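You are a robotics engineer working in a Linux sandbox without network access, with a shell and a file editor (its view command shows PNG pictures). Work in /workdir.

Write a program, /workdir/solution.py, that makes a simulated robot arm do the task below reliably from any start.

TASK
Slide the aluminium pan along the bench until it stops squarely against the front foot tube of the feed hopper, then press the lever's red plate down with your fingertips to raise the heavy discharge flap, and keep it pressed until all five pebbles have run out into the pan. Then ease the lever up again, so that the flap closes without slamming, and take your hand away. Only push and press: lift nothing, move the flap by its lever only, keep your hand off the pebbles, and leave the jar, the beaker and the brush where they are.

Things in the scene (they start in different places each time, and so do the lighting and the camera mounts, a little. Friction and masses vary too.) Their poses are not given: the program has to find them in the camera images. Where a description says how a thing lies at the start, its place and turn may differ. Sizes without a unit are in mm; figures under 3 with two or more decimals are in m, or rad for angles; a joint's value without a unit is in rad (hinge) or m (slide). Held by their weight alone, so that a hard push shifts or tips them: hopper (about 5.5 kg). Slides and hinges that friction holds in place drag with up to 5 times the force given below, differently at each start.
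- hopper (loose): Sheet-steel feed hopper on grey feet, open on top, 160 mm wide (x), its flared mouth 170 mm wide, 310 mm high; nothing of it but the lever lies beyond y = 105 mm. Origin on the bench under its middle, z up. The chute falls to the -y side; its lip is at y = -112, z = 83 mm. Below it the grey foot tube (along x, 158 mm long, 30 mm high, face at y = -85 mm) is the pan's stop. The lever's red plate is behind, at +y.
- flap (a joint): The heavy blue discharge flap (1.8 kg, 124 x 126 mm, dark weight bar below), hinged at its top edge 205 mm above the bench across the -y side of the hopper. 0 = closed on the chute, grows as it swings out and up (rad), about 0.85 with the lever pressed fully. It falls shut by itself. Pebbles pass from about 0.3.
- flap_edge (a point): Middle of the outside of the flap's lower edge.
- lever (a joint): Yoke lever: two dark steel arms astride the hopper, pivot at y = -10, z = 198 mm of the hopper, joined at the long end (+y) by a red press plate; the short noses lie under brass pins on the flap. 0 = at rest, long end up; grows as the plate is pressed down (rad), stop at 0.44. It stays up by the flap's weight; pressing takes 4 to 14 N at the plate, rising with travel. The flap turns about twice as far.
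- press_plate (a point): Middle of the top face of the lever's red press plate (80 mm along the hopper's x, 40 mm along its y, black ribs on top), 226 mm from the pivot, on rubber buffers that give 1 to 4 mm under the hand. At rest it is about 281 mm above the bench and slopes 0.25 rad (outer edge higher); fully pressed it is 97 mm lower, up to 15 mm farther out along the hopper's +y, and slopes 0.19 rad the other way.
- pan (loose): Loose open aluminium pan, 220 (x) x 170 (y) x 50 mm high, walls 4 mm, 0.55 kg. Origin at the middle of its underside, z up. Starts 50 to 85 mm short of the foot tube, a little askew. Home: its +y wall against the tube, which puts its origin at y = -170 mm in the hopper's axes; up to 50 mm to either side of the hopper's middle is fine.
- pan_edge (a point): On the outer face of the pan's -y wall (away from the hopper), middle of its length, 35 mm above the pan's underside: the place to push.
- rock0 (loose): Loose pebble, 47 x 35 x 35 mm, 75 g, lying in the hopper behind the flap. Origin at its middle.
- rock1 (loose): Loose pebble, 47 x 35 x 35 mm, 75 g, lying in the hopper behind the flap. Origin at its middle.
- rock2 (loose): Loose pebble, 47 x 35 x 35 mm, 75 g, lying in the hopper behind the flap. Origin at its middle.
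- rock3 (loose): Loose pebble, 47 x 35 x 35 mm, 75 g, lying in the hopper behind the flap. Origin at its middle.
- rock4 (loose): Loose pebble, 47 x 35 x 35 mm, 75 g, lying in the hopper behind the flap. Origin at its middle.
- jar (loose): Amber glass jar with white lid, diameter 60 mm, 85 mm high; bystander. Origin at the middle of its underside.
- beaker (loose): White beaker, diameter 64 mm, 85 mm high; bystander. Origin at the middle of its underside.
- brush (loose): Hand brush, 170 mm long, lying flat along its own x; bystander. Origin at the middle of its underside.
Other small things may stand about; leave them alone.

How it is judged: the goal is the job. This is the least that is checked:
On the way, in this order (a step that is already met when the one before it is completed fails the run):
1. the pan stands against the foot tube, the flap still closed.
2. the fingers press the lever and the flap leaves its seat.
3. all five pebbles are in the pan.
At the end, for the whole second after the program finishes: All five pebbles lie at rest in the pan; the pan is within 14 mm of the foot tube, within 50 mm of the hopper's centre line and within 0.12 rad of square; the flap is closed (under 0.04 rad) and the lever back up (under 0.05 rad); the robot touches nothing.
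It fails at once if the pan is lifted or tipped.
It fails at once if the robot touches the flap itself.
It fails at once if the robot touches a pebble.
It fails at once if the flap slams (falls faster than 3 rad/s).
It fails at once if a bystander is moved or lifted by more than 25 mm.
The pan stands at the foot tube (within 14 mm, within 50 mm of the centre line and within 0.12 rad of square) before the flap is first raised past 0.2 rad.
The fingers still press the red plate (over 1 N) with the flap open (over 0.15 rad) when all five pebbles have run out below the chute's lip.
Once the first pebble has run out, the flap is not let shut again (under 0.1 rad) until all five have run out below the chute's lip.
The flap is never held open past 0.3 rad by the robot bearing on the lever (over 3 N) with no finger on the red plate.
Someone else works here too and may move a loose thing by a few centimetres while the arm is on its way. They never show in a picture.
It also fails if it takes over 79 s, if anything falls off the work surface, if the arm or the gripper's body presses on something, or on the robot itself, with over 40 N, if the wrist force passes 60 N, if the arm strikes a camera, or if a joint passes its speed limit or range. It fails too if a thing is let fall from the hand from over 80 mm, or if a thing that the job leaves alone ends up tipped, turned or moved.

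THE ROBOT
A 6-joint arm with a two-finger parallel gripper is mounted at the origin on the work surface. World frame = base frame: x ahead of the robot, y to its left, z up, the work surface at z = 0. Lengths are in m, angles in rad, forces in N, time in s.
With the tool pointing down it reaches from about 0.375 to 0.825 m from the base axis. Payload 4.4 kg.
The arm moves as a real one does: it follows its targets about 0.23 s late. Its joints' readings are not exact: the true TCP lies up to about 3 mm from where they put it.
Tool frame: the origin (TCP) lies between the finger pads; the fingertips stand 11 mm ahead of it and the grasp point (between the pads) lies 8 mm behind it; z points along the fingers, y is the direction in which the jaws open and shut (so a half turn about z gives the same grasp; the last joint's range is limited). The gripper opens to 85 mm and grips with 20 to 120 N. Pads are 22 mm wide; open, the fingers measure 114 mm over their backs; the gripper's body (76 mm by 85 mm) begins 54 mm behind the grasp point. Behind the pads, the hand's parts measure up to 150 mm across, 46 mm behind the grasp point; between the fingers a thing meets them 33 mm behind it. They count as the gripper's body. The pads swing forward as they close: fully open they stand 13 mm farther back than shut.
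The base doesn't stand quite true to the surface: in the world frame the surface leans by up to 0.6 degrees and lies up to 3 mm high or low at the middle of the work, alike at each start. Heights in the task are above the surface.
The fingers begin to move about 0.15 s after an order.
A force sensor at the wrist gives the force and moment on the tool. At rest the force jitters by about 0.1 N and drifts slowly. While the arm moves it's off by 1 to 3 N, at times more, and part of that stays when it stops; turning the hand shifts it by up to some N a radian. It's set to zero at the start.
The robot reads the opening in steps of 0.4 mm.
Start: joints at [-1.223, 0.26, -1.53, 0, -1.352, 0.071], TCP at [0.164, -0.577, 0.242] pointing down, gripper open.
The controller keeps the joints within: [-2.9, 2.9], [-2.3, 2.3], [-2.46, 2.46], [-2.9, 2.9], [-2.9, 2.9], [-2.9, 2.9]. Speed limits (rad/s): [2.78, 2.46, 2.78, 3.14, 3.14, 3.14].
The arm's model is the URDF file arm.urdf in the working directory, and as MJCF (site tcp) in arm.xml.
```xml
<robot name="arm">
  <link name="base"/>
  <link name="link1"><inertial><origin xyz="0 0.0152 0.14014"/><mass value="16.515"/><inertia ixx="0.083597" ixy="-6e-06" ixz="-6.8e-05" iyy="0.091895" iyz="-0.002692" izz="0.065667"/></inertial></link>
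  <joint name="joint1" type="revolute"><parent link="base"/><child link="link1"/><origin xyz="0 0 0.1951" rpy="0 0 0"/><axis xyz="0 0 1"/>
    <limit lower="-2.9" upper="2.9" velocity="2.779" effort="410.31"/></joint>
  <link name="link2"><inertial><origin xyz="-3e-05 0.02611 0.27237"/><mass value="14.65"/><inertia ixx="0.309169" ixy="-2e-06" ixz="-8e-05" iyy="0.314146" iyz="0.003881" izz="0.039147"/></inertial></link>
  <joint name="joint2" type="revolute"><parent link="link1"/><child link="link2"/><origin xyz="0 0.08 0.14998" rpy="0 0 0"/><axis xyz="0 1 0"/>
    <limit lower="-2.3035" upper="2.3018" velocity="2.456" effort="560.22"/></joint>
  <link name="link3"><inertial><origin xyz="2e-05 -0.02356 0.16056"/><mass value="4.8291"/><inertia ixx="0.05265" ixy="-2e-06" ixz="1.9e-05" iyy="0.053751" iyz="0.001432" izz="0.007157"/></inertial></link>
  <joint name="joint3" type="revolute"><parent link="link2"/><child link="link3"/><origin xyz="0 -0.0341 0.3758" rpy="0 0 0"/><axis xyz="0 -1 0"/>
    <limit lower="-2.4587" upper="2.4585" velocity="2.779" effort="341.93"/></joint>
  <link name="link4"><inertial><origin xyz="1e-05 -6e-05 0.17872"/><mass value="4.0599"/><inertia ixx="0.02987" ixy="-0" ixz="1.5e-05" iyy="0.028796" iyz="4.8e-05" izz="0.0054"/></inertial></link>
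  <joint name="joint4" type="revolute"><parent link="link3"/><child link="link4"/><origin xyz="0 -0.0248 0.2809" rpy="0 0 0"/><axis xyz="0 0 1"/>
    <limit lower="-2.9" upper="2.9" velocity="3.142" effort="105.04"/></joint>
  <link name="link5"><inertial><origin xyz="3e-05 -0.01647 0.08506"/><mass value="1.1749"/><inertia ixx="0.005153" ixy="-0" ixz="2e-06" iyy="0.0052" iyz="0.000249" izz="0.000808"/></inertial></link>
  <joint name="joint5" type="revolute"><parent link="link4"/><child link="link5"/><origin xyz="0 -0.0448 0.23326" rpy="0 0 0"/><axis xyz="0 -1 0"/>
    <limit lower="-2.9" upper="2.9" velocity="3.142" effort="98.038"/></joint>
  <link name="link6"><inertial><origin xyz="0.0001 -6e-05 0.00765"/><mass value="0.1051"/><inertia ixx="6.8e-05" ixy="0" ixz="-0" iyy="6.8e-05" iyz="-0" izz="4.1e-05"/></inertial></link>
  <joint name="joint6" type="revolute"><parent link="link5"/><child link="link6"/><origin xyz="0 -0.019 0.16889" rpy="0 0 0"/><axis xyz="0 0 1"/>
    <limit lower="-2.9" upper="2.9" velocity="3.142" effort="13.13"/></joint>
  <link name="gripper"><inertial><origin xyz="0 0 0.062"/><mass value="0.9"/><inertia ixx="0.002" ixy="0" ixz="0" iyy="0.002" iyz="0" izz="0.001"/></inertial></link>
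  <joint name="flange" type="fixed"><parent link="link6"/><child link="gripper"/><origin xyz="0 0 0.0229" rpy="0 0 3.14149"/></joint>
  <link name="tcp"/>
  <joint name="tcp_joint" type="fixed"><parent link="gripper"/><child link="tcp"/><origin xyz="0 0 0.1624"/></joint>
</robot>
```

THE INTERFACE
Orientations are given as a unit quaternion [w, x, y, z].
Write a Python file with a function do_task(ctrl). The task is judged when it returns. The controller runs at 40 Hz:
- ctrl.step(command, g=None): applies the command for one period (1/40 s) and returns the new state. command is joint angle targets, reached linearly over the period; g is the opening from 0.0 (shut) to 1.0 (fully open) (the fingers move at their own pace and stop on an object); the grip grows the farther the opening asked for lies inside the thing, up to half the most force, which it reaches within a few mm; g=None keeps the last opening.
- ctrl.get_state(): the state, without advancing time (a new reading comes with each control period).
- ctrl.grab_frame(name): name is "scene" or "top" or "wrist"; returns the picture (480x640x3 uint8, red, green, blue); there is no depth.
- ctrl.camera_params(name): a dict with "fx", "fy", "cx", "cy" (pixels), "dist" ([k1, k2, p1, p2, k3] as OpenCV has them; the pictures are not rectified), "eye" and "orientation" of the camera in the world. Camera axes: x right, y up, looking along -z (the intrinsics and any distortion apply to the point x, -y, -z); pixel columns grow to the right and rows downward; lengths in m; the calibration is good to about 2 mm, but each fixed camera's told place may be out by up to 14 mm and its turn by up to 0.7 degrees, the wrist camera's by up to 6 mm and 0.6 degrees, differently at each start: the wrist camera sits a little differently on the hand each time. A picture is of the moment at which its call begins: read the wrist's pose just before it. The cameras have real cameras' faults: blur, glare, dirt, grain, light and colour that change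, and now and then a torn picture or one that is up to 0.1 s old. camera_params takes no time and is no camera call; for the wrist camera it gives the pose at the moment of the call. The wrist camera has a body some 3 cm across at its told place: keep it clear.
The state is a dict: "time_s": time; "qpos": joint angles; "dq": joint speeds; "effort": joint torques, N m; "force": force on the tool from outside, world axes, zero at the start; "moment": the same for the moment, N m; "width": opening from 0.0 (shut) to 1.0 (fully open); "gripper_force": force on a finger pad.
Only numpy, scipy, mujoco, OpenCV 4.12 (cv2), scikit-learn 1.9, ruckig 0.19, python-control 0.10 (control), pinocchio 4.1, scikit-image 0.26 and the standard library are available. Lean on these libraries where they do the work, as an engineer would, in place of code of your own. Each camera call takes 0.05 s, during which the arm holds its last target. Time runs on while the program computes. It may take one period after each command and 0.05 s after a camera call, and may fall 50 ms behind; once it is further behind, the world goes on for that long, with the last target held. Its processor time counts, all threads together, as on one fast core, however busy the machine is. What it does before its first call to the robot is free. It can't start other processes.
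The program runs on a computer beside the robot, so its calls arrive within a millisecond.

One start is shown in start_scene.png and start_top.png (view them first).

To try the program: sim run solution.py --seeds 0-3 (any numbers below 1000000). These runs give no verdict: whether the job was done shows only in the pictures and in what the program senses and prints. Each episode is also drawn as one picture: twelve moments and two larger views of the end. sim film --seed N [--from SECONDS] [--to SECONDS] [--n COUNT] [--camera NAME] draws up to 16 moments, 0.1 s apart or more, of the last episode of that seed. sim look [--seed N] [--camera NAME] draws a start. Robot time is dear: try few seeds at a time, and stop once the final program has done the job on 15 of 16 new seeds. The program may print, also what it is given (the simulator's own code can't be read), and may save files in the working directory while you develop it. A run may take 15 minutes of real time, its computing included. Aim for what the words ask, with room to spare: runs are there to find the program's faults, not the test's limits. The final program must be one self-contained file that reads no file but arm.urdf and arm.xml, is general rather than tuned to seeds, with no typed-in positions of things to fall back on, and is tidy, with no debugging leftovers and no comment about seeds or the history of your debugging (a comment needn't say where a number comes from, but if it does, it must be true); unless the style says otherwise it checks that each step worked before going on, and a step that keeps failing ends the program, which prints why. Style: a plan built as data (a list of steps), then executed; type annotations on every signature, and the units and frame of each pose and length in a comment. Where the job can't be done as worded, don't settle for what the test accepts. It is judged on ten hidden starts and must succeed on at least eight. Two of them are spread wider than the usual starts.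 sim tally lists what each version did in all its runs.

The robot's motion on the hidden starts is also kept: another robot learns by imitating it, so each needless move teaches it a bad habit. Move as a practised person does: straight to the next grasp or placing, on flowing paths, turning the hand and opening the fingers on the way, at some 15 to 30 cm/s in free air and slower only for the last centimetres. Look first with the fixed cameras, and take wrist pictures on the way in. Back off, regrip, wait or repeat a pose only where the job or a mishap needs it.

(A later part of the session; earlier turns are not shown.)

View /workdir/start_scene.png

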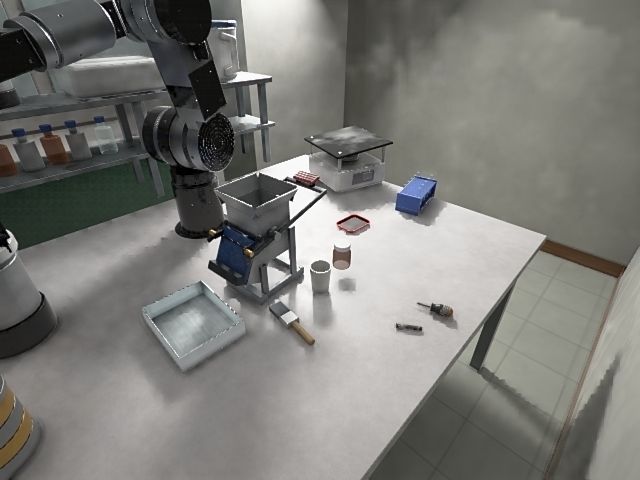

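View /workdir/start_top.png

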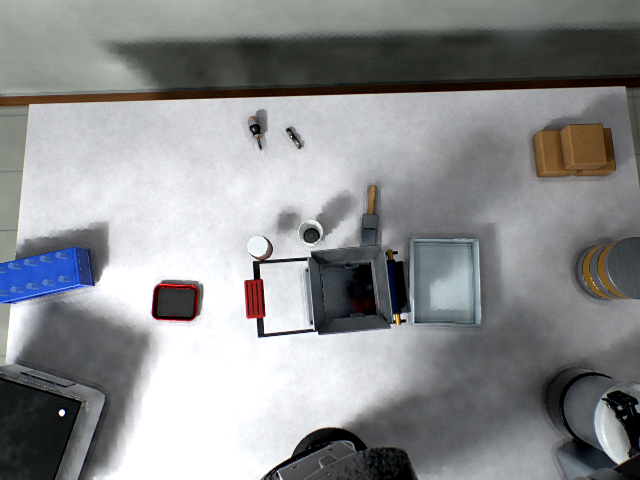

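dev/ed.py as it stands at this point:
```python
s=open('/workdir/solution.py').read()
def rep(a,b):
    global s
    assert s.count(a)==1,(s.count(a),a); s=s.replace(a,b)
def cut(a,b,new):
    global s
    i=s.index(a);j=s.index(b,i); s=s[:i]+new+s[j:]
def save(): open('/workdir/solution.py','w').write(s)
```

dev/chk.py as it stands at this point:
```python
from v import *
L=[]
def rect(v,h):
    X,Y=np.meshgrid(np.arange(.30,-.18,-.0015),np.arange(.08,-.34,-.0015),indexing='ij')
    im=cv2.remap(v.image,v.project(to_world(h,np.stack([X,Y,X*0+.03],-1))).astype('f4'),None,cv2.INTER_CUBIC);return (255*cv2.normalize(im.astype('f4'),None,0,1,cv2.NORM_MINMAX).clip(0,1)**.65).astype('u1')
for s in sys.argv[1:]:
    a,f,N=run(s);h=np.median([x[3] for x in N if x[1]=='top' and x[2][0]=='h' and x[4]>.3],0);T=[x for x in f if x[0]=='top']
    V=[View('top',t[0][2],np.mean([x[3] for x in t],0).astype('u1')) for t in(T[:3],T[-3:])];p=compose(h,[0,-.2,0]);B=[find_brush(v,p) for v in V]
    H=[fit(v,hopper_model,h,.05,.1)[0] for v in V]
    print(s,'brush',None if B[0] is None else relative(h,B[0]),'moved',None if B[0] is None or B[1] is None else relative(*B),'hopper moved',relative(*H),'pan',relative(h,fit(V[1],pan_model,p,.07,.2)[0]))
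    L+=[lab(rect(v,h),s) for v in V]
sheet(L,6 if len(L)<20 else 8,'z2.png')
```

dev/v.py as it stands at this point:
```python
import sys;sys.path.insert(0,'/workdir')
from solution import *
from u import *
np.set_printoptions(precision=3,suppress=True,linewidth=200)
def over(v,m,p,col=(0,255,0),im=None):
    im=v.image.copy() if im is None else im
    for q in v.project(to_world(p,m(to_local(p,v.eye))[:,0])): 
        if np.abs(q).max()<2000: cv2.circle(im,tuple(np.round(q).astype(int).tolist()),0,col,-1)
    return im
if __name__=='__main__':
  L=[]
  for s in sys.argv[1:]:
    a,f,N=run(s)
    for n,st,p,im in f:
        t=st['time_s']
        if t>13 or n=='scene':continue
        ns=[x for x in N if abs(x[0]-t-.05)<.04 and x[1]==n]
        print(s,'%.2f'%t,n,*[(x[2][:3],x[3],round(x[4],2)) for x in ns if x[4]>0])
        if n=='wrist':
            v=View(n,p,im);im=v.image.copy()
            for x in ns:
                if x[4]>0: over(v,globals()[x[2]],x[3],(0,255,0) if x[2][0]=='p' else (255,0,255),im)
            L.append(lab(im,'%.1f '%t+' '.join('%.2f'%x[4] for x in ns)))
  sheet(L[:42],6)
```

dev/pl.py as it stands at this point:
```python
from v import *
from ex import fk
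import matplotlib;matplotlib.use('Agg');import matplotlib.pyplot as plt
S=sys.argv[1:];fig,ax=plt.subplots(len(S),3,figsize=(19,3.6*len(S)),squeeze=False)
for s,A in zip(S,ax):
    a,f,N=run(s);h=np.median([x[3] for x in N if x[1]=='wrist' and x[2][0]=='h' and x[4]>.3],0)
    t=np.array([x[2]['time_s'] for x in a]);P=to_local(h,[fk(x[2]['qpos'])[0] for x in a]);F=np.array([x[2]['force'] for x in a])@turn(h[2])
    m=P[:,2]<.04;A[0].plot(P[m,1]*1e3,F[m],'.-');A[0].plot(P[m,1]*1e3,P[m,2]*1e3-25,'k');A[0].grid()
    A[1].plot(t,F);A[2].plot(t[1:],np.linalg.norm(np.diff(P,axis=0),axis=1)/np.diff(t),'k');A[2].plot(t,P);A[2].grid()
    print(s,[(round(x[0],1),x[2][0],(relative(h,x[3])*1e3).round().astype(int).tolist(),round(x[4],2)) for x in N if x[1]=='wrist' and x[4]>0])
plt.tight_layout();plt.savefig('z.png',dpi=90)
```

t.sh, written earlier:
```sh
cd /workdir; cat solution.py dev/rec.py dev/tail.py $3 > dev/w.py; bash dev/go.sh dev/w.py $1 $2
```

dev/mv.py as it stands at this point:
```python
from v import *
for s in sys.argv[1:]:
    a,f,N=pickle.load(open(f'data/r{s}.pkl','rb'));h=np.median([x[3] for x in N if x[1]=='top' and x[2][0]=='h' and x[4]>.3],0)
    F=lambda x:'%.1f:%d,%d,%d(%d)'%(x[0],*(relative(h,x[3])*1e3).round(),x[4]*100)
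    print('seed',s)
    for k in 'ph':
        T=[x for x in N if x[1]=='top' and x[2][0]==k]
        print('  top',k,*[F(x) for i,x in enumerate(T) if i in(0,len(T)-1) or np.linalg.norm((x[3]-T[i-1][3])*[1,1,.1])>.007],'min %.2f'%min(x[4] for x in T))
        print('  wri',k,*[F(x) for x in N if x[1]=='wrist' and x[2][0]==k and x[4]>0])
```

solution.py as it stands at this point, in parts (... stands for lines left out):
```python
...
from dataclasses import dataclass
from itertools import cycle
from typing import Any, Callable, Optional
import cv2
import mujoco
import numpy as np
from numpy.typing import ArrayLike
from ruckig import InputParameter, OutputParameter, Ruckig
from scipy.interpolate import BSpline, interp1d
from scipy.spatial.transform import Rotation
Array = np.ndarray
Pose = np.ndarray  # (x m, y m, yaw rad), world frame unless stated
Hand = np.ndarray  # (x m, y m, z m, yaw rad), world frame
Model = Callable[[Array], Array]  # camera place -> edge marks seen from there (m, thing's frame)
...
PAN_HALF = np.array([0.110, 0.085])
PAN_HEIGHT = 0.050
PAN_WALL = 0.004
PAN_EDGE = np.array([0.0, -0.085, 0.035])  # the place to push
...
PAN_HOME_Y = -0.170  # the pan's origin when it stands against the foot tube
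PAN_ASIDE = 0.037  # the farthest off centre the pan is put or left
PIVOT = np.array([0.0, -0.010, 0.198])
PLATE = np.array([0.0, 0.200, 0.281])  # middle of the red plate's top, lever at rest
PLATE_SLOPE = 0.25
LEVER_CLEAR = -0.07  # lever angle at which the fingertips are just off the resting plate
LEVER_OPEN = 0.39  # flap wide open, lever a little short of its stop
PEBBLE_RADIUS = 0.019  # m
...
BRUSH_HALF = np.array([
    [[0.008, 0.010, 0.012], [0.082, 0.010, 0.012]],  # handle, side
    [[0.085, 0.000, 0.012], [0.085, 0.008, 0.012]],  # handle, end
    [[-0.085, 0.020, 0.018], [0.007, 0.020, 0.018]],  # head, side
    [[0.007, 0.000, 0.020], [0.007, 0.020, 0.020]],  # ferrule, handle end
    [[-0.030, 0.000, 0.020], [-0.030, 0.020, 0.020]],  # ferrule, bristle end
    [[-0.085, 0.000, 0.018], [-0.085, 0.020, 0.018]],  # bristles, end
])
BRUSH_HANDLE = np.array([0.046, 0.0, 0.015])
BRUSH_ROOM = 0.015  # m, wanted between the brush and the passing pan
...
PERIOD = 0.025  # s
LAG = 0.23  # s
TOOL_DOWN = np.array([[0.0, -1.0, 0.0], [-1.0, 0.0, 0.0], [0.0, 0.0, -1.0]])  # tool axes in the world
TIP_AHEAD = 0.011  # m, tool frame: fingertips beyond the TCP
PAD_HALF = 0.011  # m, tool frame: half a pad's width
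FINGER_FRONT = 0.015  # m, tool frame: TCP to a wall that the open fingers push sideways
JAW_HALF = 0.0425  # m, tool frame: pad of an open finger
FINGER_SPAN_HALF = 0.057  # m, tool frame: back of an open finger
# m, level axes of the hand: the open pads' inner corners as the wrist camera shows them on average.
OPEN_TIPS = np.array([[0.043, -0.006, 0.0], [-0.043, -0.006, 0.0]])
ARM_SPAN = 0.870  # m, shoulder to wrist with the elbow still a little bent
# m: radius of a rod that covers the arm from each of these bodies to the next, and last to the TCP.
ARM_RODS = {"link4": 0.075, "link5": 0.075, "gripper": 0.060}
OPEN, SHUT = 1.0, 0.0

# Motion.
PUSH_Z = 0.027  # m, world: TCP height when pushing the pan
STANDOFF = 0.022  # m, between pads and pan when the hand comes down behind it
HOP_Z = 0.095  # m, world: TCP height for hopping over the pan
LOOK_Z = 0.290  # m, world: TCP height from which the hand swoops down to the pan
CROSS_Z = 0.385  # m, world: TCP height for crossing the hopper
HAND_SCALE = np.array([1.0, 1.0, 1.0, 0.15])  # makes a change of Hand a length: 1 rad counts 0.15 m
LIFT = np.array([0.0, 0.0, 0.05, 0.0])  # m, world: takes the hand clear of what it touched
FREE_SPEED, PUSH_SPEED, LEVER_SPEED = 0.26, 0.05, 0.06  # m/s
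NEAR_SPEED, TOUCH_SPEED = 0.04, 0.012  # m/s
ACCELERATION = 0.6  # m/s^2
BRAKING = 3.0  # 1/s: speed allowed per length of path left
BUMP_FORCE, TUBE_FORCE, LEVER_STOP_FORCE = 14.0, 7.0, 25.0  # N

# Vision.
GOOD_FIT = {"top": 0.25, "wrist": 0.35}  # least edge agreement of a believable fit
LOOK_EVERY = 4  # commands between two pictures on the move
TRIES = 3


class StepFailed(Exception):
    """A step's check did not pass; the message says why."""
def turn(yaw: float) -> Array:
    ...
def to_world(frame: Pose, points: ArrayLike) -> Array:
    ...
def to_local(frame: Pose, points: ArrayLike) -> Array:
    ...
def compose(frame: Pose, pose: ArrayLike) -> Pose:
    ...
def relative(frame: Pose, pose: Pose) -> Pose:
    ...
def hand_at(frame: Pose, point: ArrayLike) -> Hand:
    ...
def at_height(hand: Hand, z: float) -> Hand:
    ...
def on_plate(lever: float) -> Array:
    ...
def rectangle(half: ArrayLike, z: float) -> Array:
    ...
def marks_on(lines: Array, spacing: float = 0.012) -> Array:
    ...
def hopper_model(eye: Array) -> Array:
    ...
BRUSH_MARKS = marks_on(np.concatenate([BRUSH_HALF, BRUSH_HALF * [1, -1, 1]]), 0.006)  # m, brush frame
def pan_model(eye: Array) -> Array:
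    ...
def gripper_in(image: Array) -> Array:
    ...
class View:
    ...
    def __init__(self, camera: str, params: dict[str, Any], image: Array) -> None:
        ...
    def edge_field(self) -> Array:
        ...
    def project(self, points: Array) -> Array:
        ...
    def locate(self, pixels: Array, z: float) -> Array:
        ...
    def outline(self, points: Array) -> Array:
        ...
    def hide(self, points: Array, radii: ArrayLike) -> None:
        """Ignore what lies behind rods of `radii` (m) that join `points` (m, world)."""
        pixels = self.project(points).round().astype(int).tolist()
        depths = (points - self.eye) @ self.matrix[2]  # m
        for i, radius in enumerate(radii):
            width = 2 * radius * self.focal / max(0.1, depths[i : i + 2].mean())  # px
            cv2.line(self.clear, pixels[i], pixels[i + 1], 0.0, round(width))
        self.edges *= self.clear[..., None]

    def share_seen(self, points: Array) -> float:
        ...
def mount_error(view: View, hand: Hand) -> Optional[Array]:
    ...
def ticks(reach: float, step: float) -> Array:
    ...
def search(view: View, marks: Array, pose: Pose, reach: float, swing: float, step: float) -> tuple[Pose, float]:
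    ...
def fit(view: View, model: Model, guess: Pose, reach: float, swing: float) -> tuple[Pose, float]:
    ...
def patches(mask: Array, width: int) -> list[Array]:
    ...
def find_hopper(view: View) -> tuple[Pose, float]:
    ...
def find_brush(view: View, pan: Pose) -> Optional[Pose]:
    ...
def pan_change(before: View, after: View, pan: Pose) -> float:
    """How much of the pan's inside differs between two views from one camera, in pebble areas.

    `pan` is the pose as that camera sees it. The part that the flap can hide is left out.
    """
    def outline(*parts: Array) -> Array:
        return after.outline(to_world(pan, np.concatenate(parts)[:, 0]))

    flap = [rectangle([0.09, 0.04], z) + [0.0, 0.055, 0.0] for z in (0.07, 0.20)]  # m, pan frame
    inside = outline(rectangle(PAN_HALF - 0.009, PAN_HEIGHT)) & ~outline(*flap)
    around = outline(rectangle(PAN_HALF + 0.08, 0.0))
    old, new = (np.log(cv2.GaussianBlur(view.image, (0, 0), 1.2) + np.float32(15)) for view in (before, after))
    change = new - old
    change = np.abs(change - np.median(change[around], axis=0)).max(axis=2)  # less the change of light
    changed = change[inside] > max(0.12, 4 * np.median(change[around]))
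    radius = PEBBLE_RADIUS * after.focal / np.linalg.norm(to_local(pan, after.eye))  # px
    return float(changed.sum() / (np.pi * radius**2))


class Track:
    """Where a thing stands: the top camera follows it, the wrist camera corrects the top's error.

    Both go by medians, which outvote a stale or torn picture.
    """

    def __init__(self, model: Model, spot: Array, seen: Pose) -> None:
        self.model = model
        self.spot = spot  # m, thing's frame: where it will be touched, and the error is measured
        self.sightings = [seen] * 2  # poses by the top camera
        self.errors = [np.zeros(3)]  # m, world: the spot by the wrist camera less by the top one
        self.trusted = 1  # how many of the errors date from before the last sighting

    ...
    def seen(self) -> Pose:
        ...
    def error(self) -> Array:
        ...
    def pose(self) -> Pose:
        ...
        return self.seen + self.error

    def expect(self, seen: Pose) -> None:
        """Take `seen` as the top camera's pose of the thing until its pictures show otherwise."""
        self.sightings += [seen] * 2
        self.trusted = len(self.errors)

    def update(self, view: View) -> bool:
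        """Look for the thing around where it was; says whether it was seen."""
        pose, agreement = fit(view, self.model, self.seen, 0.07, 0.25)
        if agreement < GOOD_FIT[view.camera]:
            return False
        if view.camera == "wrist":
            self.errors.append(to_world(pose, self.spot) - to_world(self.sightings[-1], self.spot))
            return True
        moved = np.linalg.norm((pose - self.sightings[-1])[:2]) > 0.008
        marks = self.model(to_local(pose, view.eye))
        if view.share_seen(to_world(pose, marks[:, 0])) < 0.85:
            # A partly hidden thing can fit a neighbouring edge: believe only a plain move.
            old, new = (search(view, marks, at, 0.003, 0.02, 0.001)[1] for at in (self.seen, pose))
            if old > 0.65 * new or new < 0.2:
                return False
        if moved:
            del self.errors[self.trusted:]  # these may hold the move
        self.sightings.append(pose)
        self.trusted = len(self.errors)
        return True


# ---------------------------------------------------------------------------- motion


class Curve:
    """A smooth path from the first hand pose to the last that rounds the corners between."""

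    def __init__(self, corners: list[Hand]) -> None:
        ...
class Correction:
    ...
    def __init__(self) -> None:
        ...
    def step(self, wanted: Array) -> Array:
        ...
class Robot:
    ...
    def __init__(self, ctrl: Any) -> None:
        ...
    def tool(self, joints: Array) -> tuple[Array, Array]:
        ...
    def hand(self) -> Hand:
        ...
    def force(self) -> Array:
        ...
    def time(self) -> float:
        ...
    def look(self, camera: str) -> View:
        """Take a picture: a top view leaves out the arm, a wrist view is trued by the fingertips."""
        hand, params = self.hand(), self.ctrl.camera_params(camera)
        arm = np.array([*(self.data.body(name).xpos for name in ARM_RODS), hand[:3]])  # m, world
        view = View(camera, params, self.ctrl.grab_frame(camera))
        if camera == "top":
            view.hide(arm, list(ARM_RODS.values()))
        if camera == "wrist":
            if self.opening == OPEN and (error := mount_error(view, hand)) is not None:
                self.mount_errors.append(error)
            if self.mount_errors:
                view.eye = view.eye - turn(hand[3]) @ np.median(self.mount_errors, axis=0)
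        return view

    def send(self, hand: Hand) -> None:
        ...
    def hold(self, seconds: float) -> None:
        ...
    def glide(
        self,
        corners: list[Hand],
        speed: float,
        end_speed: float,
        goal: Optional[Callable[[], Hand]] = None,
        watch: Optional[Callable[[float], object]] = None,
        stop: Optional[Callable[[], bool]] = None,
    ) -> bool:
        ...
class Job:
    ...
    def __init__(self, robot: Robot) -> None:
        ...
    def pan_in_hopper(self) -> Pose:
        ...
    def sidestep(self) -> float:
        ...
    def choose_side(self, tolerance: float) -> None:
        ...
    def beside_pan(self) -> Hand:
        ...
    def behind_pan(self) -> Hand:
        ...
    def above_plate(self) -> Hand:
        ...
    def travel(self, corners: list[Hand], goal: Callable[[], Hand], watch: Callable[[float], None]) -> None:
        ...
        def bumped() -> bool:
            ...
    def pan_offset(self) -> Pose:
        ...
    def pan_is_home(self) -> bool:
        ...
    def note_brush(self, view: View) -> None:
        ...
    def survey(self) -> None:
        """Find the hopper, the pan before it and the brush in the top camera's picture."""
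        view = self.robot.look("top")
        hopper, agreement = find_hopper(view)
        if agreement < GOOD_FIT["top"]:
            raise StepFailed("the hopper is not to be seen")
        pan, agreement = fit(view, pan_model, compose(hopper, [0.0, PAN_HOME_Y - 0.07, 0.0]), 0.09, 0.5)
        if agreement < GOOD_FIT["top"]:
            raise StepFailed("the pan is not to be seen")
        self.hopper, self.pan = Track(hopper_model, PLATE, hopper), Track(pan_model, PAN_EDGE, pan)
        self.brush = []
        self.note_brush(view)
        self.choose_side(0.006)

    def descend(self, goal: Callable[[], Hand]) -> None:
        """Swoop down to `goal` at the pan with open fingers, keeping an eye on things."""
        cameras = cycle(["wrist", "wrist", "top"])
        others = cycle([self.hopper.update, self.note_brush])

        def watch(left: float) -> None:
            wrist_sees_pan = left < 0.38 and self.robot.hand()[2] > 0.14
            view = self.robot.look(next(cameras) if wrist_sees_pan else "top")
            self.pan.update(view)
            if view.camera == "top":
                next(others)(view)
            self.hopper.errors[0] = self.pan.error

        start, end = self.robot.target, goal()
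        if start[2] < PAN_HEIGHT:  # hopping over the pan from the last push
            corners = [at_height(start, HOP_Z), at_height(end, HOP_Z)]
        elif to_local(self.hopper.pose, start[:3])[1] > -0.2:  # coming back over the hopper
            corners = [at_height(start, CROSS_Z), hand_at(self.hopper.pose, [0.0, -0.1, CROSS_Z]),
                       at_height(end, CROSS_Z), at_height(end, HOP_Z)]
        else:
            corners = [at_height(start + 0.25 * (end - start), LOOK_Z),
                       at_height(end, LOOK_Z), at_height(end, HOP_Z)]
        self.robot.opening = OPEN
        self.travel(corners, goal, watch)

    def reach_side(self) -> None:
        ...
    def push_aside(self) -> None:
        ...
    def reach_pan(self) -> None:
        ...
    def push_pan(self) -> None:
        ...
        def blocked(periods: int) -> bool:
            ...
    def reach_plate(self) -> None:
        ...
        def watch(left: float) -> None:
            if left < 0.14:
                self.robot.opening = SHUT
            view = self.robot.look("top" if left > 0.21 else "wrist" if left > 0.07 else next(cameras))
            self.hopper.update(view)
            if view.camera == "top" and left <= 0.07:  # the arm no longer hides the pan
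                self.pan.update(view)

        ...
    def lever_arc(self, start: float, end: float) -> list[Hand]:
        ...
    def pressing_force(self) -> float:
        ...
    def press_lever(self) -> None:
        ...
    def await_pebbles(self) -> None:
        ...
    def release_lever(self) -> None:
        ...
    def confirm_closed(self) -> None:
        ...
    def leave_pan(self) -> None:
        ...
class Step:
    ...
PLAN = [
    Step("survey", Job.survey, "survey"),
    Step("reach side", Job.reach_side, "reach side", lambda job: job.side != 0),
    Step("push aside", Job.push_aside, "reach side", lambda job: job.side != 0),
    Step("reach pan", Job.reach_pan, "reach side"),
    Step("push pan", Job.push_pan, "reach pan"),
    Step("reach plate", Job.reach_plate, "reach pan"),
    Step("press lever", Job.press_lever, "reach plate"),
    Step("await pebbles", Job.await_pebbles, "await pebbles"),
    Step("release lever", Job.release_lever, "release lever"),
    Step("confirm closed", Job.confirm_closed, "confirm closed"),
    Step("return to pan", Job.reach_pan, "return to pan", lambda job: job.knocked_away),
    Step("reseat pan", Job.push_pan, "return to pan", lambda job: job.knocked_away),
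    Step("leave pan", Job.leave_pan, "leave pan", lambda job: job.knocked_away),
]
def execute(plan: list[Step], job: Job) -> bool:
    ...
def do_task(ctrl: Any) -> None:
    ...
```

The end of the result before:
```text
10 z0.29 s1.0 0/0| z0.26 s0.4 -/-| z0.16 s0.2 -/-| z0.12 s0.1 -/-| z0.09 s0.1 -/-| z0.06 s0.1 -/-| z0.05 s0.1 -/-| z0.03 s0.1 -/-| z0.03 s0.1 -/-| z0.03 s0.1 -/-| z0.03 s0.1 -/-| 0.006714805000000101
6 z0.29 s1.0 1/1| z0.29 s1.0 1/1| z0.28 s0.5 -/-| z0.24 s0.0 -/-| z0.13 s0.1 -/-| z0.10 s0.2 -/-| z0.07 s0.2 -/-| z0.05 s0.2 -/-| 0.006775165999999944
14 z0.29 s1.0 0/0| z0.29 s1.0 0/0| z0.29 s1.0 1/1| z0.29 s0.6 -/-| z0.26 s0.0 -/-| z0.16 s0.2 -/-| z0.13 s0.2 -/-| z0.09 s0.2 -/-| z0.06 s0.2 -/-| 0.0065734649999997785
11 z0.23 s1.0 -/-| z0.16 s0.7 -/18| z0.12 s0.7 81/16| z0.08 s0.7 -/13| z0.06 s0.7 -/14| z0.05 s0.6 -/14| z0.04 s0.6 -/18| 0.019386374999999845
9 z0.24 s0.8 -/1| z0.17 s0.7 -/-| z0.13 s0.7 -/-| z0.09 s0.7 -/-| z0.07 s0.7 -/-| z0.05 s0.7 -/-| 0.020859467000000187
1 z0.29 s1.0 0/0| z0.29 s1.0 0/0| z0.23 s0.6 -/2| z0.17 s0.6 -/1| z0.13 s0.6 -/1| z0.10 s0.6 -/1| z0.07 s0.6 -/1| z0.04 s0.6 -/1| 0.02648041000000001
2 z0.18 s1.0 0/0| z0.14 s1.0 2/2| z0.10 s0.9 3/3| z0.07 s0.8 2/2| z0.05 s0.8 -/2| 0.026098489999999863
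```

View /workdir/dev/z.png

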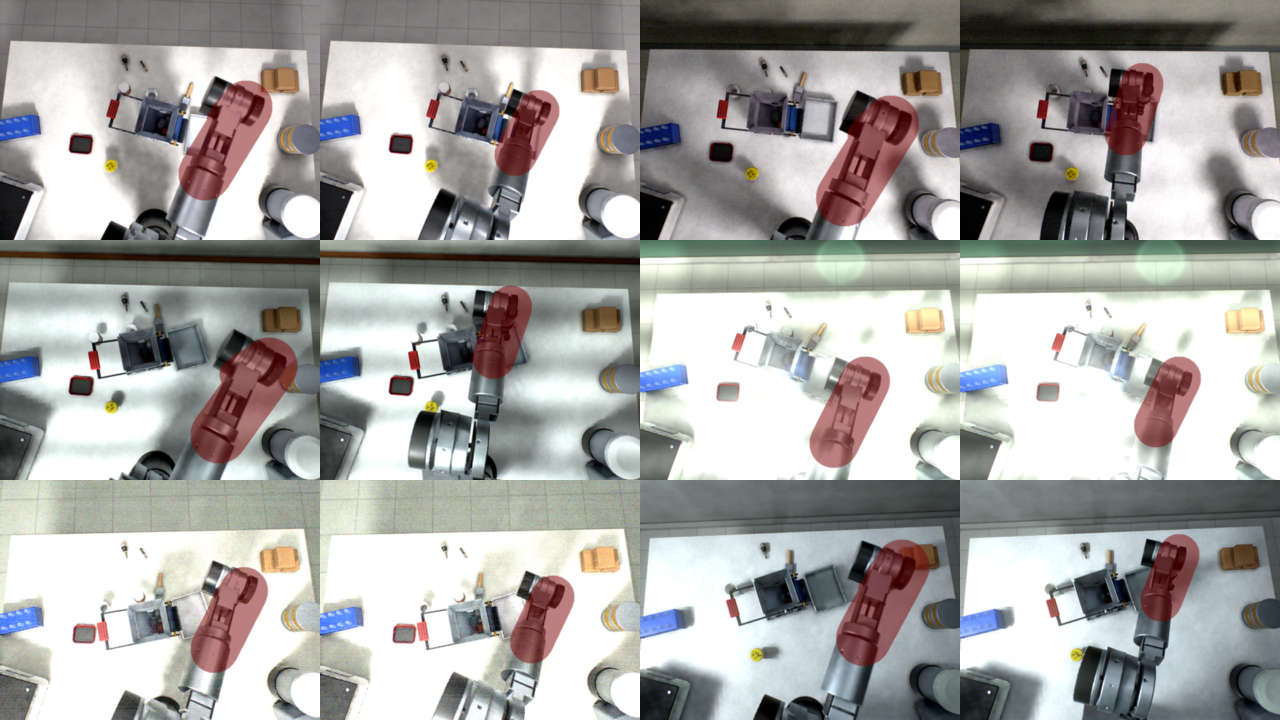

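```bash
cd /workdir/dev; python3 - <<'E'
from ed import *
cut('# m: radius of a rod','OPEN, SHUT =','''# Points (m, each in its link's frame) joined by rods of ARM_RADIUS (m) that cover the arm.
ARM_POINTS = [("link3", [0.0, 0.0, 0.0]), ("link4", [0.0, 0.0, 0.0]), ("link5", [0.0, 0.0, 0.0]),
              ("link5", [0.0, 0.08, 0.0]), ("link6", [0.0, 0.0, 0.0]), ("gripper", [0.0, 0.0, 0.12])]
ARM_RADIUS = 0.07
''')
cut('    def hide','        self.edges *=','''    def hide(self, points: Array, radius: float) -> None:
        """Ignore what lies behind rods of `radius` (m) that join `points` (m, world)."""
        pixels = self.project(points).round().astype(int).tolist()
        depths = (points - self.eye) @ self.matrix[2]  # m
        for i in range(len(points) - 1):
            width = 2 * radius * self.focal / max(0.1, depths[i : i + 2].mean())  # px
            cv2.line(self.clear, pixels[i], pixels[i + 1], 0.0, round(width))
''')
cut('        arm = np.array([*(','            if self.opening','''        links = [(self.data.body(name), point) for name, point in ARM_POINTS]
        arm = np.array([link.xpos + link.xmat.reshape(3, 3) @ point for link, point in links])  # m, world
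        view = View(camera, params, self.ctrl.grab_frame(camera))
        if camera != "wrist":
            view.hide(arm, ARM_RADIUS)
        else:
''')
rep('a top view leaves out','a fixed view leaves out')
rep('"top": 0.25,','"top": 0.25, "scene": 0.25,')
rep('''    Both go by medians, which outvote a stale or torn picture.''','''    Both go by medians, which outvote a stale or torn picture. While the arm is in the top
    camera's way, the scene camera stands in for it.''')
rep('''        self.trusted = 1  #''','''        self.scene_to_top: Optional[Array] = None  # (m, m, rad), world: top's pose less scene's
        self.trusted = 1  #''')
cut('    def update','# ---------------------------------------------------------------------------- motion','''    def match_scene(self, view: View) -> None:
        """Learn how the scene camera's pose of the thing differs from the top camera's."""
        pose, agreement = fit(view, self.model, self.seen, 0.07, 0.05)
        if agreement >= GOOD_FIT["scene"]:
            self.scene_to_top = self.seen - pose

    def update(self, view: View) -> bool:
        """Look for the thing around where it was; says whether the picture was of use."""
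        to_top = self.scene_to_top if view.camera == "scene" else np.zeros(3)
        if to_top is None:
            return False
        before = self.seen - to_top
        pose, agreement = fit(view, self.model, before, 0.06, 0.25)
        if agreement < GOOD_FIT[view.camera]:
            return False
        if view.camera == "wrist":
            self.errors.append(to_world(pose, self.spot) - to_world(self.sightings[-1], self.spot))
            return True
        marks = self.model(to_local(pose, view.eye))
        if view.camera == "scene" or view.share_seen(to_world(before, marks[:, 0])) < 0.85:
            # Seen aslant or in part, the thing can fit a neighbouring edge: believe only a plain move.
            old, new = (search(view, marks, at, 0.004, 0.03, 0.001)[1] for at in (before, pose))
            if old > 0.65 * new or new < 0.2:
                return False
        if np.linalg.norm((pose + to_top - self.sightings[-1])[:2]) > 0.008:
            del self.errors[self.trusted:]  # the thing has moved, and these may hold its move
        self.sightings.append(pose + to_top)
        self.trusted = len(self.errors)
        return True


''')
rep('        self.brush = []\n','        self.pan.match_scene(self.robot.look("scene"))\n        self.brush = []\n')
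cut('        cameras = cycle(["wrist", "wrist", "top"])','            self.pan.update(view)','''        above = cycle(["wrist", "wrist", "scene"])
        low = cycle(["scene", "scene", "top"])
        others = cycle([self.hopper.update, self.note_brush])

        def watch(left: float) -> None:
            view = self.robot.look("top" if left > 0.42 else next(above if self.robot.hand()[2] > 0.15 else low))
''')
save()
E
sed -i "s/        print('  wri'/        if k=='p': print('  sce',k,*[F(x) for x in N if x[1]=='scene' and x[4]>0])\n&/" mv.py
bash t.sh 10,11,15,0 | grep -v -e drawn -e release -e press -e await; python3 mv.py 10 11 15 0; python3 chk.py 10 11 15 0
```

```text
seed 10: ran (20.55 s, 0.17 s of it while the program computed)
  peaks (forces smoothed over 0.04 s; joint_speed as a share of its limit): {'wrist_N': 16.07, 'joint_speed': 0.24}
  printed:
    survey        t=0.1 hop [ 0.538  0.    -0.237] pan [ 0.001 -0.074  0.088] tcp [-0.228 -0.649  0.242] F [0. 0. 0.]
    reach side    t=3.5 hop [ 0.547 -0.006 -0.223] pan [-0.005 -0.075  0.07 ] tcp [ 0.086 -0.246  0.027] F [1.9 2.  2. ]
    push aside    t=5.1 hop [ 0.547 -0.006 -0.223] pan [-0.041 -0.075  0.07 ] tcp [ 0.036 -0.245  0.032] F [1.9 1.3 1.8]
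    reach pan     t=6.5 hop [ 0.547 -0.006 -0.223] pan [-0.041 -0.075  0.069] tcp [-0.036 -0.37   0.027] F [2.  2.  1.9]
    push pan      t=10.1 hop [ 0.547 -0.006 -0.223] pan [-0.036  0.     0.   ] tcp [-0.036 -0.272  0.027] F [ 5.7 16.2  1.7]
    reach plate   t=13.7 hop [ 0.543  0.004 -0.223] pan [-0.029 -0.005 -0.02 ] tcp [0.    0.193 0.31 ] F [2.7 9.4 2.6]
    confirm closed t=19.1 hop [ 0.543  0.004 -0.223] pan [-0.031 -0.004 -0.029] tcp [0.    0.194 0.36 ] F [0.8 0.7 0.8]
    Done.
    change [8.47, 3.82, 8.3, 0.1, 8.31, 0.0]
seed 11: ran (16.01 s, 0.16 s of it while the program computed)
  peaks (forces smoothed over 0.04 s; joint_speed as a share of its limit): {'wrist_N': 14.93, 'joint_speed': 0.29}
  printed:
    survey        t=0.1 hop [ 0.567  0.095 -0.301] pan [-0.027 -0.057 -0.061] tcp [-0.186 -0.761  0.242] F [0. 0. 0.]
    reach pan     t=3.3 hop [ 0.586  0.097 -0.301] pan [-0.028 -0.054 -0.061] tcp [-0.032 -0.352  0.027] F [2.6 2.3 2. ]
    push pan      t=5.9 hop [ 0.586  0.097 -0.301] pan [-0.032  0.     0.   ] tcp [-0.032 -0.28   0.027] F [ 6.7 18.2  2.5]
    reach plate   t=9.4 hop [ 0.582  0.097 -0.302] pan [-0.028  0.002  0.025] tcp [-0.     0.194  0.31 ] F [2.8 8.1 2.3]
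    confirm closed t=14.6 hop [ 0.582  0.097 -0.302] pan [-0.037 -0.001  0.003] tcp [0.    0.193 0.36 ] F [0.6 0.5 0.6]
    Done.
    change [7.67, 0.4, 7.66, 0.0]
seed 15: ran (19.63 s, 0.18 s of it while the program computed)
  peaks (forces smoothed over 0.04 s; joint_speed as a share of its limit): {'wrist_N': 13.42, 'joint_speed': 0.25}
  printed:
    survey        t=0.2 hop [ 0.56   0.051 -0.292] pan [ 0.005 -0.086 -0.024] tcp [-0.198 -0.715  0.242] F [0. 0. 0.]
    reach side    t=3.7 hop [ 0.558  0.053 -0.292] pan [ 0.005 -0.086 -0.024] tcp [ 0.095 -0.256  0.027] F [2.4 2.6 2.1]
    push aside    t=5.3 hop [ 0.558  0.053 -0.292] pan [-0.03  -0.086 -0.024] tcp [ 0.045 -0.256  0.032] F [5.  1.6 3. ]
    reach pan     t=6.6 hop [ 0.558  0.053 -0.292] pan [-0.03  -0.086 -0.024] tcp [-0.032 -0.379  0.027] F [1.6 1.9 2.5]
    push pan      t=9.4 hop [ 0.558  0.053 -0.292] pan [-0.032  0.     0.   ] tcp [-0.032 -0.284  0.027] F [ 5.5 16.9  2.4]
    reach plate   t=13.0 hop [ 0.562  0.049 -0.292] pan [-0.032 -0.006  0.009] tcp [-0.     0.195  0.31 ] F [3.  4.8 2.5]
    confirm closed t=18.2 hop [ 0.561  0.048 -0.292] pan [-0.033 -0.006  0.005] tcp [0.001 0.195 0.36 ] F [0.5 0.4 1.3]
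    Done.
    change [7.36, 0.29, 7.21, 0.0]
seed 0: ran (19.65 s, 0.17 s of it while the program computed)
  peaks (forces smoothed over 0.04 s; joint_speed as a share of its limit): {'wrist_N': 12.56, 'joint_speed': 0.26}
  printed:
    survey        t=0.1 hop [ 0.509  0.119 -0.318] pan [ 0.015 -0.058  0.055] tcp [-0.11  -0.769  0.242] F [0. 0. 0.]
    reach side    t=3.8 hop [ 0.507  0.119 -0.323] pan [ 0.016 -0.058  0.059] tcp [ 0.108 -0.228  0.027] F [2.4 2.  2.3]
    push aside    t=5.6 hop [ 0.507  0.119 -0.323] pan [-0.028 -0.058  0.059] tcp [ 0.049 -0.228  0.032] F [2.7 1.7 1.8]
    reach pan     t=6.9 hop [ 0.507  0.119 -0.318] pan [-0.029 -0.058  0.055] tcp [-0.025 -0.353  0.027] F [2.  2.1 1.6]
    push pan      t=9.3 hop [ 0.507  0.119 -0.318] pan [-0.025  0.     0.   ] tcp [-0.024 -0.283  0.027] F [ 2.4 11.6  1.7]
    reach plate   t=12.8 hop [ 0.499  0.12  -0.327] pan [-0.016 -0.     0.006] tcp [0.001 0.194 0.31 ] F [2.  2.4 2.6]
    confirm closed t=18.2 hop [ 0.499  0.119 -0.327] pan [-0.019 -0.001  0.017] tcp [0.    0.194 0.36 ] F [0.4 1.  0.9]
    Done.
    change [4.1, 0.74, 4.8, 0.0, 4.3, 0.0]
4 run

seed 10
  top p 0.1:-5,-245,73(45) 5.6:-41,-245,69(0) 6.0:-33,-244,75(46) 13.1:-29,-174,-20(41) 19.1:-31,-173,-29(41) min 0.00
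  sce p 0.1:-6,-242,73(51) 1.9:-6,-242,73(51) 2.4:-6,-242,78(50) 2.9:-6,-242,78(52) 3.1:-5,-242,78(51) 3.3:-6,-242,78(51) 5.3:-33,-241,58(49) 5.4:-38,-241,61(50) 5.7:-34,-242,69(47) 5.9:-34,-240,64(46) 6.2:-36,-240,50(47) 6.3:-35,-240,62(48) 15.7:-34,-164,-29(33)
  wri p 1.6:2,-251,78(46) 1.8:5,-252,65(44) 2.1:1,-249,87(43) 2.2:2,-254,87(42) 2.5:2,-253,83(45) 2.7:2,-250,83(44) 3.0:1,-250,78(45)
  top h 0.1:-3,-1,-14(43) 0.1:130,-26,1555(21) 0.3:-3,-1,-14(43) 13.7:-2,2,-13(48) min 0.00
  wri h 12.6:1,7,0(38) 12.8:2,8,8(39) 12.9:2,3,4(42) 13.2:3,1,8(44) 13.5:1,3,-2(41) 19.1:-2,3,2(42)
seed 11
  top p 0.1:-28,-226,-61(39) 3.1:-14,-232,-19(39) 8.9:-25,-168,24(39) 13.8:-36,-170,3(31) 14.6:-36,-170,3(29) min 0.28
  sce p 0.1:-18,-236,-67(37) 1.6:-12,-235,-68(37) 2.1:-19,-232,-82(39) 2.5:-12,-235,-73(38) 2.9:-12,-234,-82(40) 3.0:-11,-230,-113(38) 3.3:-18,-230,-103(38) 11.4:-21,-188,5(31)
  wri p 1.8:0,-219,-89(44) 1.9:-6,-218,-98(47) 2.2:-6,-217,-85(46) 2.4:-7,-217,-98(44) 2.7:-7,-216,-102(39)
  top h 0.1:-1,0,0(44) 9.2:-1,1,-1(47) min 0.00
  wri h 8.3:15,9,-5(33) 8.4:14,-55,33(21) 8.6:13,9,3(41) 8.8:13,7,-5(47) 9.1:9,13,-9(42) 9.3:13,7,-6(45) 14.6:12,6,8(46)
seed 15
  top p 0.1:5,-257,-24(45) 5.7:-30,-257,-24(0) 12.4:-31,-176,9(42) 18.2:-33,-176,5(39) min 0.00
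  sce p 0.2:4,-258,-39(47) 2.1:4,-258,-35(43) 2.6:3,-258,-35(43) 3.0:6,-255,-58(41) 3.2:6,-255,-63(43) 3.3:5,-256,-63(41) 3.6:-2,-254,-54(43) 5.4:-34,-265,-8(37) 5.6:-34,-265,-13(38) 5.9:-31,-265,-8(37) 6.0:-30,-265,-7(40) 6.3:-30,-263,-18(42) 6.5:-30,-260,-8(43) 15.0:-36,-185,-33(29)
  wri p 1.8:5,-251,-29(44) 2.0:7,-252,-43(36) 2.3:5,-254,-38(44) 2.4:4,-255,-38(44) 2.7:3,-256,-38(49) 2.9:3,-257,-38(43)
  top h 0.1:0,-1,0(48) 0.1:2,126,3171(26) 0.3:0,-1,0(48) 13.0:-1,0,-13(46) min 0.00
  wri h 12.0:4,-1,-4(46) 12.1:5,15,0(49) 12.3:3,-3,-4(46) 12.6:1,-5,-9(48) 12.9:0,-6,-13(47) 18.2:1,-6,15(50)
seed 0
  top p 0.1:16,-229,59(49) 6.0:-28,-228,59(0) 6.5:-19,-210,156(34) 6.9:-21,-233,0(47) 12.3:-18,-170,0(44) 18.2:-20,-171,13(40) min 0.00
  sce p 0.1:-19,-230,55(34) 2.2:-15,-229,37(33) 2.7:-20,-231,55(34) 3.1:-15,-230,42(35) 3.3:-15,-230,33(35) 3.5:-20,-231,55(37) 3.8:-17,-230,42(39) 5.7:-58,-227,27(39) 5.9:-58,-227,36(38) 6.2:-57,-226,27(36) 6.3:-53,-222,0(31) 6.6:-59,-223,22(32) 6.8:-60,-223,22(31) 14.8:-56,-173,-31(31)
  wri p 1.9:12,-228,68(44) 2.1:15,-229,63(45) 2.4:14,-229,68(46) 2.5:9,-230,82(46) 2.9:8,-229,72(50) 3.0:14,-227,77(52)
  top h 0.1:0,0,4(47) 12.6:0,0,0(46) min 0.00
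  wri h 11.7:-7,0,1(27) 11.8:-7,-1,9(43) 12.0:-7,-3,1(41) 12.1:-7,-3,7(47) 12.4:-6,1,22(48) 12.7:-8,-3,4(40) 18.2:-6,-5,31(49)
10 brush [ 0.176 -0.122 -0.126] moved [-0.     0.001 -0.014] hopper moved [0.    0.    0.018] pan [-0.031 -0.173 -0.028]
11 brush [ 0.187 -0.123 -0.248] moved [-0.    -0.002 -0.033] hopper moved [-0.     0.002  0.013] pan [-0.036 -0.172  0.009]
15 brush [ 0.183 -0.123 -0.198] moved [ 0.    -0.    -0.011] hopper moved [-0.     0.     0.017] pan [-0.032 -0.176  0.   ]
0 brush [ 0.188 -0.091 -0.237] moved [ 0.     0.    -0.001] hopper moved [-0.001 -0.     0.009] pan [-0.02  -0.172  0.004]
```

```bash
cd /workdir/dev; cat > ecc.py <<'E'
from v import *
for s in sys.argv[1:]:
    a,f,N=run(s);h=np.median([x[3] for x in N if x[1]=='top' and x[2][0]=='h' and x[4]>.3],0);T=[x for x in f if x[0]=='top'];v=View('top',*T[0][2:])
    A,B=[np.log(np.mean([x[3] for x in t],(0,3))+10).astype('f4') for t in(T[:3],T[-3:])];A,B=[x-cv2.GaussianBlur(x,(0,0),3) for x in(A,B)]
    m=v.outline(to_world(h,rectangle([.1,.12],.31)[:,0]))&~v.outline(to_world(h,rectangle([.05,.06],.31)[:,0]))
    _,W=cv2.findTransformECC(A,B,np.eye(2,3,dtype='f4'),cv2.MOTION_EUCLIDEAN,(3,50,1e-5),m.astype('u1'),3);c=v.project(to_world(h,[0,0,.3]))
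    print(s,'hopper turn %.3f'%W[1,0],'mm',((W@np.r_[c,1]-c)*2.1).round(1))
E
python3 ecc.py 10 11 15 0 6 14
cat > inj1.py <<'E'
_d2=do_task
def do_task(ctrl):
    global fit
    f0=fit
    def fit(v,m,g,r,s):
        o=np.array([-.032,-.02,.06])*(m is pan_model and ctrl.get_state()['time_s']<2.2)
        p,c=f0(v,m,g-o,r,s);return p+o,c
    try:_d2(ctrl)
    finally: fit=f0
E
cat > inj2.py <<'E'
def _cc(j): Job.confirm_closed(j); j.knocked_away=True
PLAN[9]=Step("confirm closed",_cc,"confirm closed")
E
bash t.sh 8,7 "" dev/inj1.py| grep -v -e drawn -e release -e press -e await;bash t.sh 5 "" dev/inj2.py| grep -v -e release -e press -e await;python3 chk.py 8 7 5; python3 pl.py 8 7 5 >/dev/null
```

View /workdir/dev/z.png

```text
10 hopper turn -0.015 mm [-0.3  0.7]
11 hopper turn -0.011 mm [-0.9  0.7]
15 hopper turn -0.014 mm [-0.6  0.6]
0 hopper turn -0.015 mm [-0.   0.2]
6 hopper turn -0.016 mm [-0.   0.9]
14 hopper turn -0.011 mm [0.1 0.5]
seed 8: ran (20.27 s, 0.25 s of it while the program computed)
  peaks (forces smoothed over 0.04 s; joint_speed as a share of its limit): {'wrist_N': 15.49, 'joint_speed': 0.2}
  printed:
    survey        t=0.2 hop [0.47  0.096 0.176] pan [-0.015 -0.085  0.019] tcp [-0.419 -0.609  0.242] F [0. 0. 0.]
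    reach side    t=4.0 hop [0.468 0.102 0.176] pan [ 0.02  -0.071 -0.041] tcp [ 0.112 -0.241  0.027] F [2.9 2.3 2.1]
    push aside    t=5.8 hop [0.468 0.102 0.176] pan [-0.025 -0.071 -0.041] tcp [ 0.051 -0.241  0.032] F [4.5 2.4 2.1]
    reach pan     t=7.2 hop [0.467 0.102 0.172] pan [-0.024 -0.071 -0.037] tcp [-0.026 -0.365  0.027] F [1.7 2.8 1.8]
    push pan      t=10.2 hop [0.467 0.102 0.172] pan [-0.026  0.     0.   ] tcp [-0.026 -0.278  0.027] F [ 2.5 11.   2.7]
    reach plate   t=13.7 hop [0.468 0.106 0.172] pan [-0.023  0.003  0.018] tcp [0.    0.194 0.31 ] F [2.1 7.9 2.8]
    confirm closed t=18.9 hop [0.468 0.104 0.172] pan [-0.027  0.003  0.032] tcp [0.001 0.195 0.36 ] F [0.6 0.5 0.9]
    Done.
    change [7.04, 0.21, 7.04, 0.0]
seed 7: ran (20.25 s, 0.12 s of it while the program computed)
  peaks (forces smoothed over 0.04 s; joint_speed as a share of its limit): {'wrist_N': 18.61, 'joint_speed': 0.25}
  printed:
    survey        t=0.1 hop [ 0.554  0.147 -0.171] pan [-0.035 -0.08   0.134] tcp [-0.261 -0.78   0.242] F [0. 0. 0.]
    reach pan     t=3.6 hop [ 0.555  0.154 -0.167] pan [-0.007 -0.058  0.069] tcp [-0.001 -0.354  0.027] F [2.5 2.8 2. ]
    'reach pan' failed: the pan is not lined up with its way to the tube. Going back to 'reach side'.
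    reach side    t=5.0 hop [ 0.555  0.154 -0.167] pan [-0.007 -0.058  0.069] tcp [ 0.084 -0.228  0.027] F [2.1 3.5 1.8]
    push aside    t=6.3 hop [ 0.555  0.154 -0.167] pan [-0.03  -0.058  0.069] tcp [ 0.046 -0.228  0.032] F [2.4 1.2 2.6]
    reach pan     t=7.7 hop [ 0.556  0.154 -0.167] pan [-0.031 -0.058  0.069] tcp [-0.025 -0.354  0.027] F [1.8 1.3 3. ]
    push pan      t=10.2 hop [ 0.556  0.154 -0.167] pan [-0.025 -0.     0.   ] tcp [-0.025 -0.282  0.027] F [ 6.5 13.5  5.1]
    reach plate   t=13.7 hop [ 0.558  0.152 -0.171] pan [-0.022  0.002  0.033] tcp [-0.     0.196  0.31 ] F [4.  8.4 2. ]
    confirm closed t=18.8 hop [ 0.558  0.151 -0.171] pan [-0.022  0.001  0.042] tcp [0.    0.194 0.36 ] F [0.7 0.5 0.9]
    Done.
    change [4.15, 0.0, 4.19, 0.0]
2 run

seed 5: ran (23.1 s, 0.15 s of it while the program computed)
  peaks (forces smoothed over 0.04 s; joint_speed as a share of its limit): {'wrist_N': 16.07, 'joint_speed': 0.23}
  printed:
    survey        t=0.1 hop [ 0.609  0.081 -0.143] pan [-0.023 -0.076 -0.108] tcp [-0.347 -0.715  0.242] F [0. 0. 0.]
    reach pan     t=3.3 hop [ 0.612  0.085 -0.143] pan [-0.023 -0.076 -0.112] tcp [-0.032 -0.372  0.027] F [2.1 2.1 2.1]
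    push pan      t=6.3 hop [ 0.612  0.085 -0.143] pan [-0.032  0.     0.   ] tcp [-0.032 -0.279  0.027] F [ 3.9 13.9  1.7]
    reach plate   t=9.8 hop [ 0.609  0.087 -0.151] pan [-0.028 -0.003 -0.001] tcp [0.002 0.193 0.31 ] F [ 2.9 12.5  2.1]
    confirm closed t=15.5 hop [ 0.609  0.087 -0.151] pan [-0.03  -0.004  0.003] tcp [0.    0.194 0.36 ] F [0.8 0.7 0.7]
    return to pan t=19.2 hop [ 0.609  0.087 -0.151] pan [-0.03  -0.004  0.003] tcp [-0.029 -0.299  0.027] F [2.2 2.3 2.4]
    reseat pan    t=20.6 hop [ 0.609  0.087 -0.151] pan [-0.029  0.     0.   ] tcp [-0.029 -0.282  0.027] F [ 1.  12.9  3.1]
    leave pan     t=21.6 hop [ 0.609  0.087 -0.151] pan [-0.029  0.     0.   ] tcp [-0.029 -0.297  0.127] F [3.  9.6 2.9]
    Done.
    change [5.99, 3.53, 5.97, 2.09, 6.01, 0.05, 6.0, 0.12]
seed 5 drawn, picture: /workdir/pics/film_45_5.png
1 run

8 brush [ 0.189 -0.097 -0.347] moved [-0.     0.    -0.003] hopper moved [-0.001 -0.001  0.009] pan [-0.028 -0.167  0.028]
7 brush [ 0.186 -0.136 -0.307] moved [ 0.  0. -0.] hopper moved [-0.001 -0.001  0.019] pan [-0.025 -0.17   0.038]
5 brush [ 0.19  -0.117 -0.091] moved [ 0.001 -0.     0.011] hopper moved [-0.     0.001  0.013] pan [-0.031 -0.173 -0.009]
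```

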